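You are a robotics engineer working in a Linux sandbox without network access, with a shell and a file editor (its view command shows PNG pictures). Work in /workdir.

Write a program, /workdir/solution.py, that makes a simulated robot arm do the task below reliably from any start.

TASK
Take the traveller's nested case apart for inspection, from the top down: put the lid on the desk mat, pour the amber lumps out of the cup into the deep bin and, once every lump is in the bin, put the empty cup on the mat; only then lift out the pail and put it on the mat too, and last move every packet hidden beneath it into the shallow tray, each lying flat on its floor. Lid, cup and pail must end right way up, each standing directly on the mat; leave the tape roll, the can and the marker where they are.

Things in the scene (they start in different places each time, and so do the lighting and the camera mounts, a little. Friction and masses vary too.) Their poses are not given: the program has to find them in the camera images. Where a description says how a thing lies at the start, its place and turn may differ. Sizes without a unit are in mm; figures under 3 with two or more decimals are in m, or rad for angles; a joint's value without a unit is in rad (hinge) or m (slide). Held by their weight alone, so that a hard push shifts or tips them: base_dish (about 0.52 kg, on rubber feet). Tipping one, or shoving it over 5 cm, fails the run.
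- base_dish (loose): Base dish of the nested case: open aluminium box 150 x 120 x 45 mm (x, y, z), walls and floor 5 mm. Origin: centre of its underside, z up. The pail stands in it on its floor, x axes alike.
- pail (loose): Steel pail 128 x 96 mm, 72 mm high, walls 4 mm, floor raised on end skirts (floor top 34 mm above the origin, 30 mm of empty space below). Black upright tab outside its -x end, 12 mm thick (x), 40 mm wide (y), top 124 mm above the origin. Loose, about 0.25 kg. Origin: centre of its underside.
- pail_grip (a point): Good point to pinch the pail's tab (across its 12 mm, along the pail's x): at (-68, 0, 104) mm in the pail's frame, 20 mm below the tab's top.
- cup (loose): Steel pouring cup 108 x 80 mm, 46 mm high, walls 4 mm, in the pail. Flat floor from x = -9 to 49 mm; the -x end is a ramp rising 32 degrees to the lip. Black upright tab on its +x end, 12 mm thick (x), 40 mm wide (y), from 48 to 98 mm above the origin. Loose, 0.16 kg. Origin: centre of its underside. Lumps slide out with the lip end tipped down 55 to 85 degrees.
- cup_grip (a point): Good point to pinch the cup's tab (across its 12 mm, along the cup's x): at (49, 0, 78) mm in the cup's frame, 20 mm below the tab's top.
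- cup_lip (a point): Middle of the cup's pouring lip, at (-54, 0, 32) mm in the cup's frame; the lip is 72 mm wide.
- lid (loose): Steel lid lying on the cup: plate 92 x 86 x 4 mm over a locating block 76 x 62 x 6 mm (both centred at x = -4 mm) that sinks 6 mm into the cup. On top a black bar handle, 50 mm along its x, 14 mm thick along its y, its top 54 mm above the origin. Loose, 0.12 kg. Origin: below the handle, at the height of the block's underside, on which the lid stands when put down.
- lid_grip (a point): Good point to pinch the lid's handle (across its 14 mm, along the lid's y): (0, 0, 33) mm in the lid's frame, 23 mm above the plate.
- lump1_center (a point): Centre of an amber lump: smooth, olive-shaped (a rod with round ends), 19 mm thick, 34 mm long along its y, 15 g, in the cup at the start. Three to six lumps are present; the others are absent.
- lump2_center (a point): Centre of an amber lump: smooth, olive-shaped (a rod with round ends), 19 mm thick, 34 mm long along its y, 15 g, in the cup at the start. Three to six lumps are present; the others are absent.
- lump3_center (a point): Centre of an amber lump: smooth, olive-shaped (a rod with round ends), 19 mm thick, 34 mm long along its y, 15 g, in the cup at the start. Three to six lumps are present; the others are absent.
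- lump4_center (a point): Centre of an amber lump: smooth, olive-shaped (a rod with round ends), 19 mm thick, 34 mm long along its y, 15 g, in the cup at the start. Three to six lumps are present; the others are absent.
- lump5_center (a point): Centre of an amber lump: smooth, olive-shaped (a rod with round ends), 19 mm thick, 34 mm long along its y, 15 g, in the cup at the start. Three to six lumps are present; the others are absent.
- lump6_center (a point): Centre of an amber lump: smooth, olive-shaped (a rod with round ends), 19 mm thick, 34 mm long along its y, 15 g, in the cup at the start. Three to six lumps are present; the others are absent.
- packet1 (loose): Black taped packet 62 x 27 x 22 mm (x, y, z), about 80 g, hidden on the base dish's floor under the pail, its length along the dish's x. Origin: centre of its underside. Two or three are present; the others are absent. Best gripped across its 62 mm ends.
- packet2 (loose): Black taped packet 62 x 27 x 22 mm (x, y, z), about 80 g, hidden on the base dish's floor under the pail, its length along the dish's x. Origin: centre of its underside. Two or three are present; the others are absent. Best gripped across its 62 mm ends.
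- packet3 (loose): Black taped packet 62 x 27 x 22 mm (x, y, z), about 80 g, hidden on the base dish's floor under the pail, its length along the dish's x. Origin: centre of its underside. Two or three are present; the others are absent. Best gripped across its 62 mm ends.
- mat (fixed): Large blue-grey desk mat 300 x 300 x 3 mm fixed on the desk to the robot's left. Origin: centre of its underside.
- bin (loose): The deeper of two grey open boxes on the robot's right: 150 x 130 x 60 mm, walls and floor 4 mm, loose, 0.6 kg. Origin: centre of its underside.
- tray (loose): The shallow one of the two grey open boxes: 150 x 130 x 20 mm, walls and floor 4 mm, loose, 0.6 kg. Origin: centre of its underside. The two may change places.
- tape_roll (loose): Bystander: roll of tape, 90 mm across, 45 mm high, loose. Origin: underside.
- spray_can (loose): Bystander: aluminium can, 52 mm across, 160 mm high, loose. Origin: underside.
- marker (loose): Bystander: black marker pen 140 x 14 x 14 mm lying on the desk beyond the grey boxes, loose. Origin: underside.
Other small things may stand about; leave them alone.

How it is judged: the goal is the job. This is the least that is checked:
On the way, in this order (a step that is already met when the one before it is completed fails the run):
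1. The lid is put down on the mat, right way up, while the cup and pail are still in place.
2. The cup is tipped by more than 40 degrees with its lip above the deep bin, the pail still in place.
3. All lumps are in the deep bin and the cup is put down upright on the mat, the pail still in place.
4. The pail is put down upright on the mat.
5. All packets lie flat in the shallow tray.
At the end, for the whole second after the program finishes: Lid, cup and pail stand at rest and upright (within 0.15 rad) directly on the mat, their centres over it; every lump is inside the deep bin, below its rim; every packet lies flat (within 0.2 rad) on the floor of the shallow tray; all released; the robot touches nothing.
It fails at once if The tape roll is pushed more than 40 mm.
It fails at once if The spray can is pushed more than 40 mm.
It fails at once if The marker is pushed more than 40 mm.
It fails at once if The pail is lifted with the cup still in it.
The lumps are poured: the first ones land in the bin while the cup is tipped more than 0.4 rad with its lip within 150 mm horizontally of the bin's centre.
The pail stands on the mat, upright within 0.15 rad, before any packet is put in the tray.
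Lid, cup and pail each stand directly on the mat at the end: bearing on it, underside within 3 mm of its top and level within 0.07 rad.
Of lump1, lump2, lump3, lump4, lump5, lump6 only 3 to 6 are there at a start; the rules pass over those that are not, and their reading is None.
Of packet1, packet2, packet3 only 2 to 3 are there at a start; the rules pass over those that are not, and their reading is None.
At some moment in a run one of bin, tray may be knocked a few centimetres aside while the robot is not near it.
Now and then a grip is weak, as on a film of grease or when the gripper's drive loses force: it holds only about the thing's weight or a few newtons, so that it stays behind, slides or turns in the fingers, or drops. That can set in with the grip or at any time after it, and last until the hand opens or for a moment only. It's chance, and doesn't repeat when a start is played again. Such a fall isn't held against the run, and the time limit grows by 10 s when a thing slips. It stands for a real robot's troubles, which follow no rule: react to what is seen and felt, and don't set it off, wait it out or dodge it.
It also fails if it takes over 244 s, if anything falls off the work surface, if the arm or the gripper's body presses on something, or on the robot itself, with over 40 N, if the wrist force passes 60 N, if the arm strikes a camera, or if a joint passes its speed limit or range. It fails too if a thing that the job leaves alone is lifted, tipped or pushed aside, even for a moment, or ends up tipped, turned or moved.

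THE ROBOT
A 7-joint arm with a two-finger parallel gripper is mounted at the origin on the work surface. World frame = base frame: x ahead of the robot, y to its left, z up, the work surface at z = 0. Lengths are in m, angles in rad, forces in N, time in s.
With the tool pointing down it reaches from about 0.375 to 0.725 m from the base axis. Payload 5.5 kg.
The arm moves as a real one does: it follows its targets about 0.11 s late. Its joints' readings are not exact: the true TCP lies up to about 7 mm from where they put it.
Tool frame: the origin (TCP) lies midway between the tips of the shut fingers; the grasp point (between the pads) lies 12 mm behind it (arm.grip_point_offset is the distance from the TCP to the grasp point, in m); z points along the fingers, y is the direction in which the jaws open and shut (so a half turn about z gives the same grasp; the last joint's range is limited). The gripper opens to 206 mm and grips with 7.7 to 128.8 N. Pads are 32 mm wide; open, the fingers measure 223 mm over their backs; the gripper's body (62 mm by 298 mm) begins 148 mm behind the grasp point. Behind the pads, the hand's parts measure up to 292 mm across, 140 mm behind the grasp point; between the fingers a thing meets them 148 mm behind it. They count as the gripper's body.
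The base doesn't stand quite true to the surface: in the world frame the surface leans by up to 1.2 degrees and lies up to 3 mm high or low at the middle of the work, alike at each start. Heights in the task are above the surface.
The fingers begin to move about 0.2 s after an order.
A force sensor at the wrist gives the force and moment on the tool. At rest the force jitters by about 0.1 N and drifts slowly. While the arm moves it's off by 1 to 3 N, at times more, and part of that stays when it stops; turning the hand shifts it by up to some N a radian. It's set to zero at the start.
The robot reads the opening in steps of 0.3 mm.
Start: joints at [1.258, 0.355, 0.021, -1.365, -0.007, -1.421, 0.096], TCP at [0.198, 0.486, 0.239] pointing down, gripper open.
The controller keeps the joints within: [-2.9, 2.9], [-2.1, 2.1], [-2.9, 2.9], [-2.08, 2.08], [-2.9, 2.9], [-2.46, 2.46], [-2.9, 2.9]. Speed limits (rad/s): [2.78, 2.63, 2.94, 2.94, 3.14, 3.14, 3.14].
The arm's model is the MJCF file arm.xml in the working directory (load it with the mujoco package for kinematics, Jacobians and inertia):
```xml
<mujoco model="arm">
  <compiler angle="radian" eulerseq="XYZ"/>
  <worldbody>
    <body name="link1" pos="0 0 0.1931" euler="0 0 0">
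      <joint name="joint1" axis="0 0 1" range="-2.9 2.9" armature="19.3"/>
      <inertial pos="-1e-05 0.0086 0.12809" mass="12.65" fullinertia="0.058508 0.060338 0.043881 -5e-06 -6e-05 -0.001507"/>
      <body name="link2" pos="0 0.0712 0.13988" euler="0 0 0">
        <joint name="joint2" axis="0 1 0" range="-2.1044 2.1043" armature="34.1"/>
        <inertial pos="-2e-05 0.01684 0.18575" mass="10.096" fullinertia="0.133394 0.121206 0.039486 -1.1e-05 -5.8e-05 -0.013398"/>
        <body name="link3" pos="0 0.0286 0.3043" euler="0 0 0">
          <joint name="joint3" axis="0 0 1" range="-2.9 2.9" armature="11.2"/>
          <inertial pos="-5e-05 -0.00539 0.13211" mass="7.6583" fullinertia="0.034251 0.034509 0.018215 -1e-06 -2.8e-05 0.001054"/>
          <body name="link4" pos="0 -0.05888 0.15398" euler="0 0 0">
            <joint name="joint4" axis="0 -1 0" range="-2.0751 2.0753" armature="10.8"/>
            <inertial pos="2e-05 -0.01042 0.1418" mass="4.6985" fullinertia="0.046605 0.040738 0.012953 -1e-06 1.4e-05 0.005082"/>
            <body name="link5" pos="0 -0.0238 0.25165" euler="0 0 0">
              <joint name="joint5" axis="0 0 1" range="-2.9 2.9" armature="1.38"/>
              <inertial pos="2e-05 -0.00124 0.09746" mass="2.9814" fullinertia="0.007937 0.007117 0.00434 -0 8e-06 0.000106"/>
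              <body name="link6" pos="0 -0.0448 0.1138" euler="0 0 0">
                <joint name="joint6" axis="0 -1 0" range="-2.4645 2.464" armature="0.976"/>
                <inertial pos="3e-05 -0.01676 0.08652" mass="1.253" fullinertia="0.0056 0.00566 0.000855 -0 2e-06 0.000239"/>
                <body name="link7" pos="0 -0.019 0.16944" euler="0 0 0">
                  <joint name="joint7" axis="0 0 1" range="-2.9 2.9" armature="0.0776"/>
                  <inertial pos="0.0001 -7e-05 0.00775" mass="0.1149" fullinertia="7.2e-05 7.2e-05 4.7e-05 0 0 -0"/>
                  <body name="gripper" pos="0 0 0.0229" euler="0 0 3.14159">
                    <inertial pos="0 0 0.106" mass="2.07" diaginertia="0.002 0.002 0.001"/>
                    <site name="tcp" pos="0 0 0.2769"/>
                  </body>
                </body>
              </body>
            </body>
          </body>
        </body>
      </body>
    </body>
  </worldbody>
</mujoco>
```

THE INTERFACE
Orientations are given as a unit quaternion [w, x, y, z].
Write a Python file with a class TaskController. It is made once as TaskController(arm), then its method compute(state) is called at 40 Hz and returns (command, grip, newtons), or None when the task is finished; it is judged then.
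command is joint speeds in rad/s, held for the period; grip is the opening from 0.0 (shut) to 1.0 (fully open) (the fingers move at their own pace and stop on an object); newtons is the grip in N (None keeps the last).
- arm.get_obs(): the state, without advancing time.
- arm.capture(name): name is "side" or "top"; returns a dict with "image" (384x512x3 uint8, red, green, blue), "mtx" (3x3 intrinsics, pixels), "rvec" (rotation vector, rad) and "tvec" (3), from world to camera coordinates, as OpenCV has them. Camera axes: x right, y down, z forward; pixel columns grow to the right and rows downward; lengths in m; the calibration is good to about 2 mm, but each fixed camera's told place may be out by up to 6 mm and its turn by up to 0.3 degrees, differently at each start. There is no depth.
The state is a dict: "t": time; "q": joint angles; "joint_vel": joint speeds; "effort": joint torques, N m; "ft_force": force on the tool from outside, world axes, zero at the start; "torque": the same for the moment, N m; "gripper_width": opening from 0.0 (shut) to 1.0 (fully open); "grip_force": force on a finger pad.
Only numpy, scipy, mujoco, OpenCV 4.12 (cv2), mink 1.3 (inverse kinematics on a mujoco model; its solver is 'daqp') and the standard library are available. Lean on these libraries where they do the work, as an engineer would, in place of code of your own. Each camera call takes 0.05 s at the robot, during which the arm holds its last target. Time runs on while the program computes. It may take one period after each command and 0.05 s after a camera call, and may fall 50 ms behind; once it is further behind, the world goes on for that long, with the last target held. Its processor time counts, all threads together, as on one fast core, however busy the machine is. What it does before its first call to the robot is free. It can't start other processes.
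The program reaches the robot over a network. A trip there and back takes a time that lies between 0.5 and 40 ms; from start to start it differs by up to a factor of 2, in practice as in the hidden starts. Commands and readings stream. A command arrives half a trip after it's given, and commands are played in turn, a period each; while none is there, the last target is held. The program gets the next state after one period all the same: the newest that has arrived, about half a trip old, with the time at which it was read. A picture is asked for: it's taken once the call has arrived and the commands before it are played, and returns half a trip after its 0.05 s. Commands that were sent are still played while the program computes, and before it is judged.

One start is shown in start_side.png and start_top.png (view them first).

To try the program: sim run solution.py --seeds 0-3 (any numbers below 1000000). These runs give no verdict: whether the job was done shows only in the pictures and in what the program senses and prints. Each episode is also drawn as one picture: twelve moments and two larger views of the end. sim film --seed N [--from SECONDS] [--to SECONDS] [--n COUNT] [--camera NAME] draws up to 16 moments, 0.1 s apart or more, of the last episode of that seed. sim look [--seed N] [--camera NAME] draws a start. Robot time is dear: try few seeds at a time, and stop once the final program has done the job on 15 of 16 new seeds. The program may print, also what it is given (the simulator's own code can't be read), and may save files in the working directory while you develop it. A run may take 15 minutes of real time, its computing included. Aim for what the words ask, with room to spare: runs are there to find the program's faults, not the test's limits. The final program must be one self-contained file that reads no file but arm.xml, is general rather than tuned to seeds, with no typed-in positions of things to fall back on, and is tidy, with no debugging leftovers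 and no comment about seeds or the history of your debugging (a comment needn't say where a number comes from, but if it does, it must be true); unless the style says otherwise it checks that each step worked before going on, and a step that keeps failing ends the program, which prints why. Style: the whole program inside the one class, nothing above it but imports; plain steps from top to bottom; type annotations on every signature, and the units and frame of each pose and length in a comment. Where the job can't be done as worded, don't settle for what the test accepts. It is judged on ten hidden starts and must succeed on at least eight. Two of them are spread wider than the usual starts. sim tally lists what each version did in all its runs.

```bash
cd /workdir; ls -la; sim --help; sim run --help; sim look --help; sim film --help; nproc
```

View /workdir/start_side.png

View /workdir/start_top.png

```text
total 504
drwxr-xr-x  3 agent agent   4096 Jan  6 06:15 .
drwxr-xr-x 23 root  root    4096 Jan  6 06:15 ..
-rw-r--r--  1 agent agent   2423 Jan  1  1970 arm.xml
drwxr-xr-x  2 agent agent   4096 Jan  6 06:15 pics
-rw-r--r--  1 agent agent 249225 Jan  1  1970 start_side.png
-rw-r--r--  1 agent agent 247140 Jan  1  1970 start_top.png
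usage: sim [-h] {run,look,film,tally} ...

positional arguments:
  {run,look,film,tally}

options:
  -h, --help            show this help message and exit
usage: sim run [-h] [--seeds SEEDS] [--film] program

positional arguments:
  program

options:
  -h, --help     show this help message and exit
  --seeds SEEDS
  --film
usage: sim look [-h] [--seed SEED] [--camera CAMERA]

options:
  -h, --help       show this help message and exit
  --seed SEED
  --camera CAMERA
usage: sim film [-h] [--seed SEED] [--from START] [--to STOP] [--n N]
                [--camera CAMERA]

options:
  -h, --help       show this help message and exit
  --seed SEED
  --from START
  --to STOP
  --n N
  --camera CAMERA
4
```

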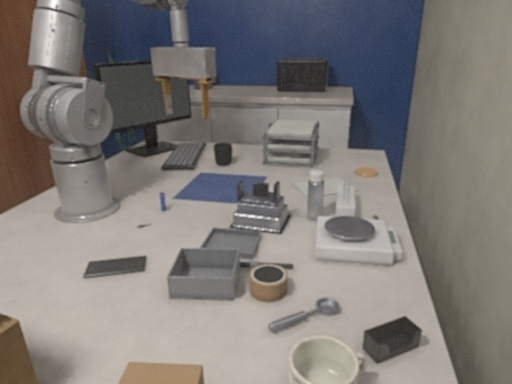

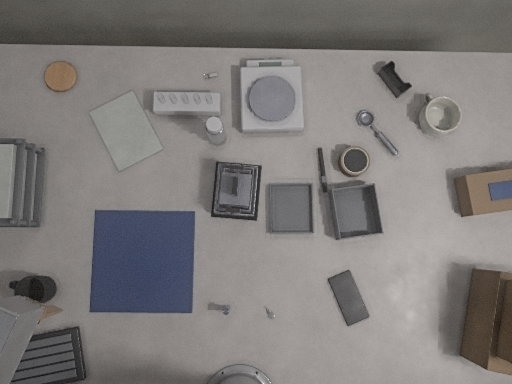

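```bash
cd /workdir; cat arm.xml | head -5; for s in 1 2; do sim look --seed $s; done; sim look --seed 3 --camera top; ls pics; sim tally; python -c "
import cv2
for n,(x,y) in {'top':(190,130),'side':(150,150)}.items():
    im=cv2.imread(f'start_{n}.png');cv2.imwrite(f'/tmp/z{n}.png',cv2.resize(im[y:y+160,x:x+210],None,fx=6,fy=6,interpolation=cv2.INTER_CUBIC))
"; python -V; pip list 2>/dev/null
```

View /tmp/ztop.png

View /tmp/zside.png

```text
<mujoco model="arm">
  <compiler angle="radian" eulerseq="XYZ"/>
  <worldbody>
    <body name="link1" pos="0 0 0.1931" euler="0 0 0">
      <joint name="joint1" axis="0 0 1" range="-2.9 2.9" armature="19.3"/>
picture: /workdir/pics/look_1.png
picture: /workdir/pics/look_2.png
picture: /workdir/pics/look_3.png
look_1.png
look_2.png
look_3.png
no runs yet
Python 3.13.15
```

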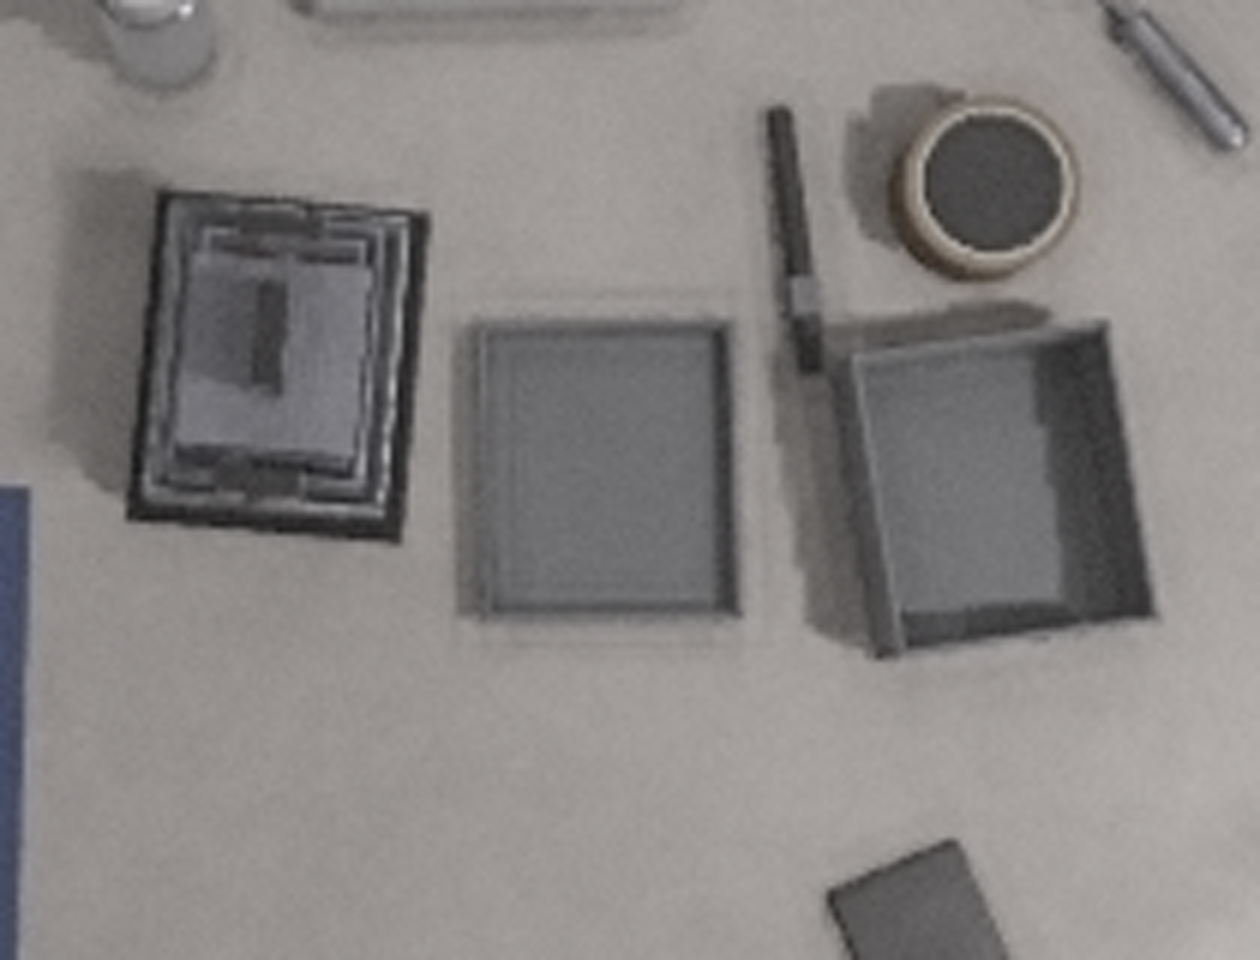

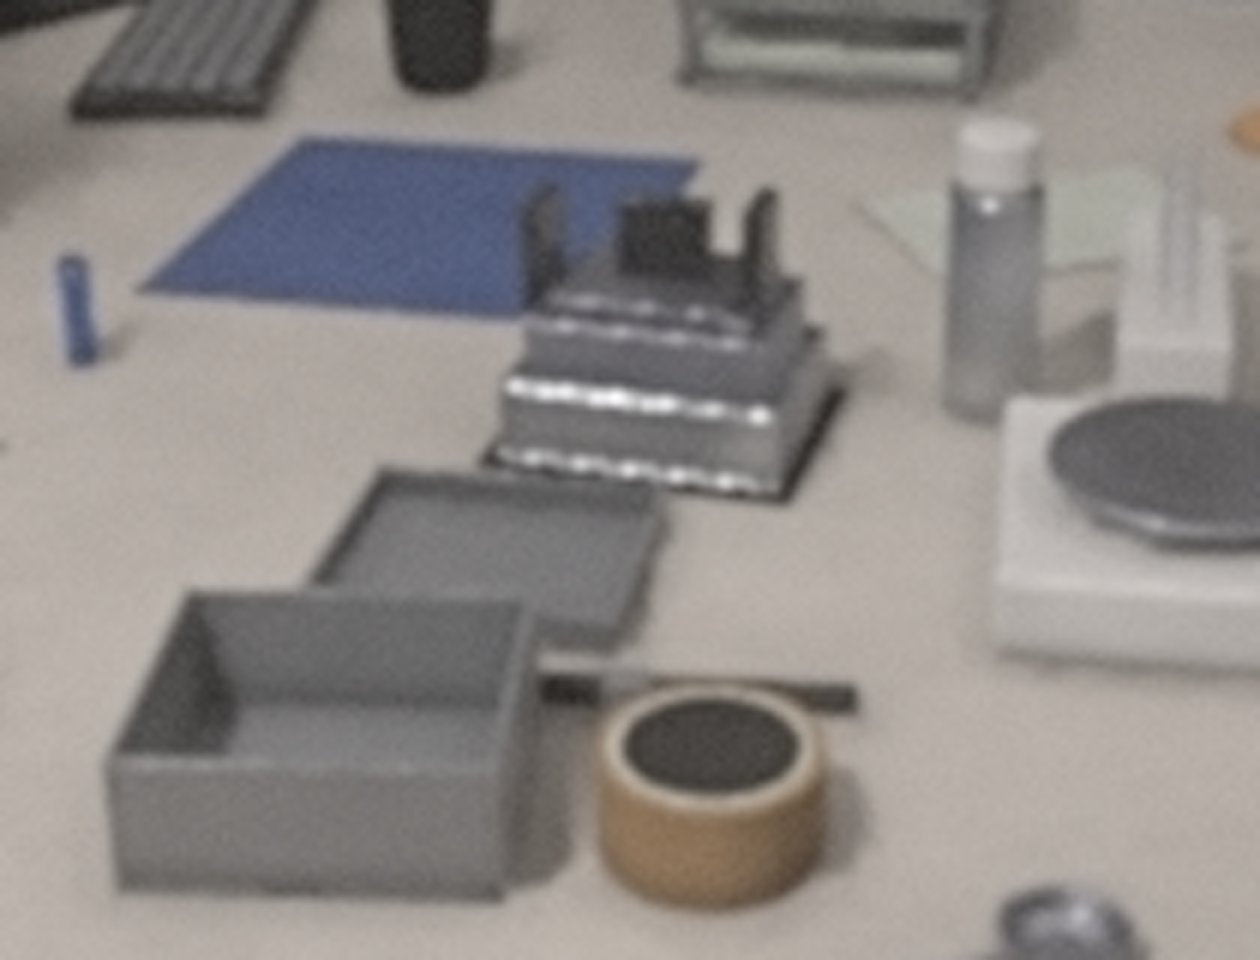

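View /workdir/pics/look_1.png

View /workdir/pics/look_2.png

View /workdir/pics/look_3.png

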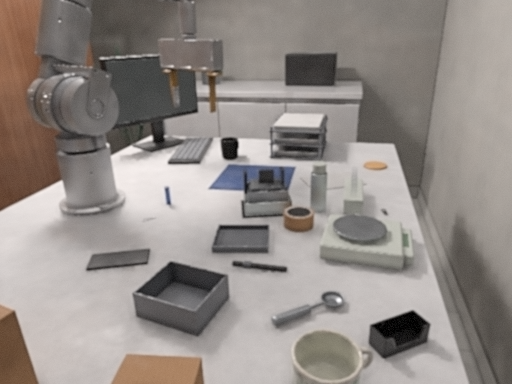

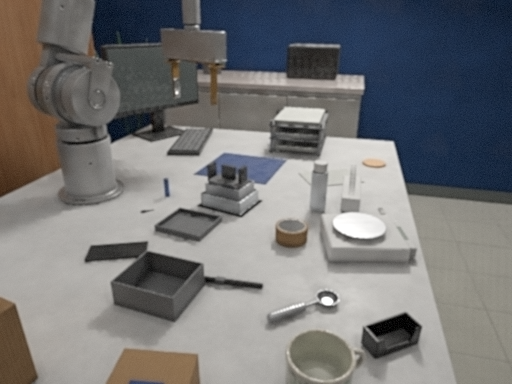

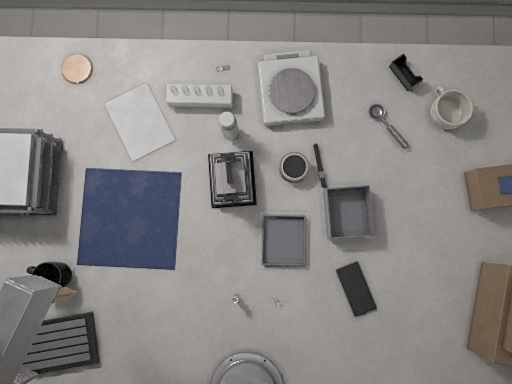

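```bash
cd /workdir; mkdir -p data; cat > probe.py <<'E'
import numpy as np, pickle, glob, time
class TaskController:
    def __init__(s, arm):
        s.arm=arm
    def compute(s,state):
        d={'state':state,'off':s.arm.grip_point_offset}
        for n in ('top','side'):
            d[n]=[s.arm.capture(n) for _ in range(3)]
        d['after']=s.arm.get_obs()
        print(state, d['after']['t'], [a for a in dir(s.arm) if a[0]!='_'])
        print({n:{k:v for k,v in d[n][0].items() if k!='image'} for n in ('top','side')})
        pickle.dump(d,open(f'/workdir/data/s_{time.time():.3f}.pkl','wb'))
        return None
E
time sim run probe.py --seeds 0-1; ls data pics
```

```text
seed 0: ran (1.73 s)
  peaks (forces smoothed over 0.04 s; joint_speed as a share of its limit): {'wrist_N': 0.04, 'joint_speed': 0.0}
  printed:
    {'t': 0.0, 'q': array([ 1.25847201,  0.35516447,  0.02128442, -1.36592314, -0.00733633,
           -1.42154616,  0.09553396]), 'joint_vel': array([-8.01267416e-04, -3.65272151e-04, -5.32511018e-04,  5.13256203e-05,
            2.32750316e-04,  1.12951711e-03,  2.88920446e-04]), 'effort': array([ 9.14015493e-01, -7.33791520e+01, -3.13159889e+00,  2.87814918e+01,
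           -2.02642085e+00, -1.38171382e-02,  1.16162184e-02]), 'ft_force': array([0., 0., 0.]), 'torque': array([-0.00149189, -0.00096501, -0.00224404]), 'grip_force': 0.0, 'gripper_width': 1.0000875486381324} 0.425 ['MotionError', 'capture', 'get_obs', 'grip_point_offset']
    {'top': {'mtx': array([[454.21596615,   0.        , 260.35858409],
           [  0.        , 454.21596615, 188.70815626],
           [  0.        ,   0.        ,   1.        ]]), 'rvec': array([ 2.14324313, -2.15760206,  0.16852772]), 'tvec': array([-0.05210097,  0.61294604,  1.29643226])}, 'side': {'mtx': array([[386.67531123,   0.        , 257.82771709],
           [  0.        , 386.67531123, 193.26828562],
           [  0.        ,   0.        ,   1.        ]]), 'rvec': array([ 1.94418556,  0.2543918 , -0.1412659 ]), 'tvec': array([-0.57753935,  0.00470255,  1.3570917 ])}}
seed 1: ran (1.7 s)
  peaks (forces smoothed over 0.04 s; joint_speed as a share of its limit): {'wrist_N': 0.04, 'joint_speed': 0.0}
  printed:
    {'t': 0.0, 'q': array([ 1.2584937 ,  0.35518435,  0.02125417, -1.36594473, -0.0073302 ,
           -1.42148879,  0.09549108]), 'joint_vel': array([-6.82281330e-04, -6.30900957e-05,  1.01989357e-03,  7.55241468e-04,
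            3.34888774e-04,  5.11886429e-04,  5.22035875e-04]), 'effort': array([ 9.15743007e-01, -7.33662976e+01, -3.12541934e+00,  2.87967935e+01,
           -2.01497036e+00, -8.88016906e-03,  1.14149539e-02]), 'ft_force': array([0., 0., 0.]), 'torque': array([ 0.00221444, -0.00506654,  0.00149899]), 'grip_force': 0.0, 'gripper_width': 1.0000875486381324} 0.3917 ['MotionError', 'capture', 'get_obs', 'grip_point_offset']
    {'top': {'mtx': array([[454.21596615,   0.        , 260.35858409],
           [  0.        , 454.21596615, 188.70815626],
           [  0.        ,   0.        ,   1.        ]]), 'rvec': array([ 2.12354878, -2.1663315 ,  0.17183882]), 'tvec': array([-0.03049873,  0.60709609,  1.31634499])}, 'side': {'mtx': array([[386.67531123,   0.        , 257.82771709],
           [  0.        , 386.67531123, 193.26828562],
           [  0.        ,   0.        ,   1.        ]]), 'rvec': array([ 1.96544739,  0.22010254, -0.16625625]), 'tvec': array([-0.57748437,  0.02503906,  1.35063456])}}
2 run
data:
s_1799216210.222.pkl
s_1799216210.554.pkl

pics:
look_1.png
look_2.png
look_3.png

real	0m8.952s
user	0m0.028s
sys	0m0.019s
```

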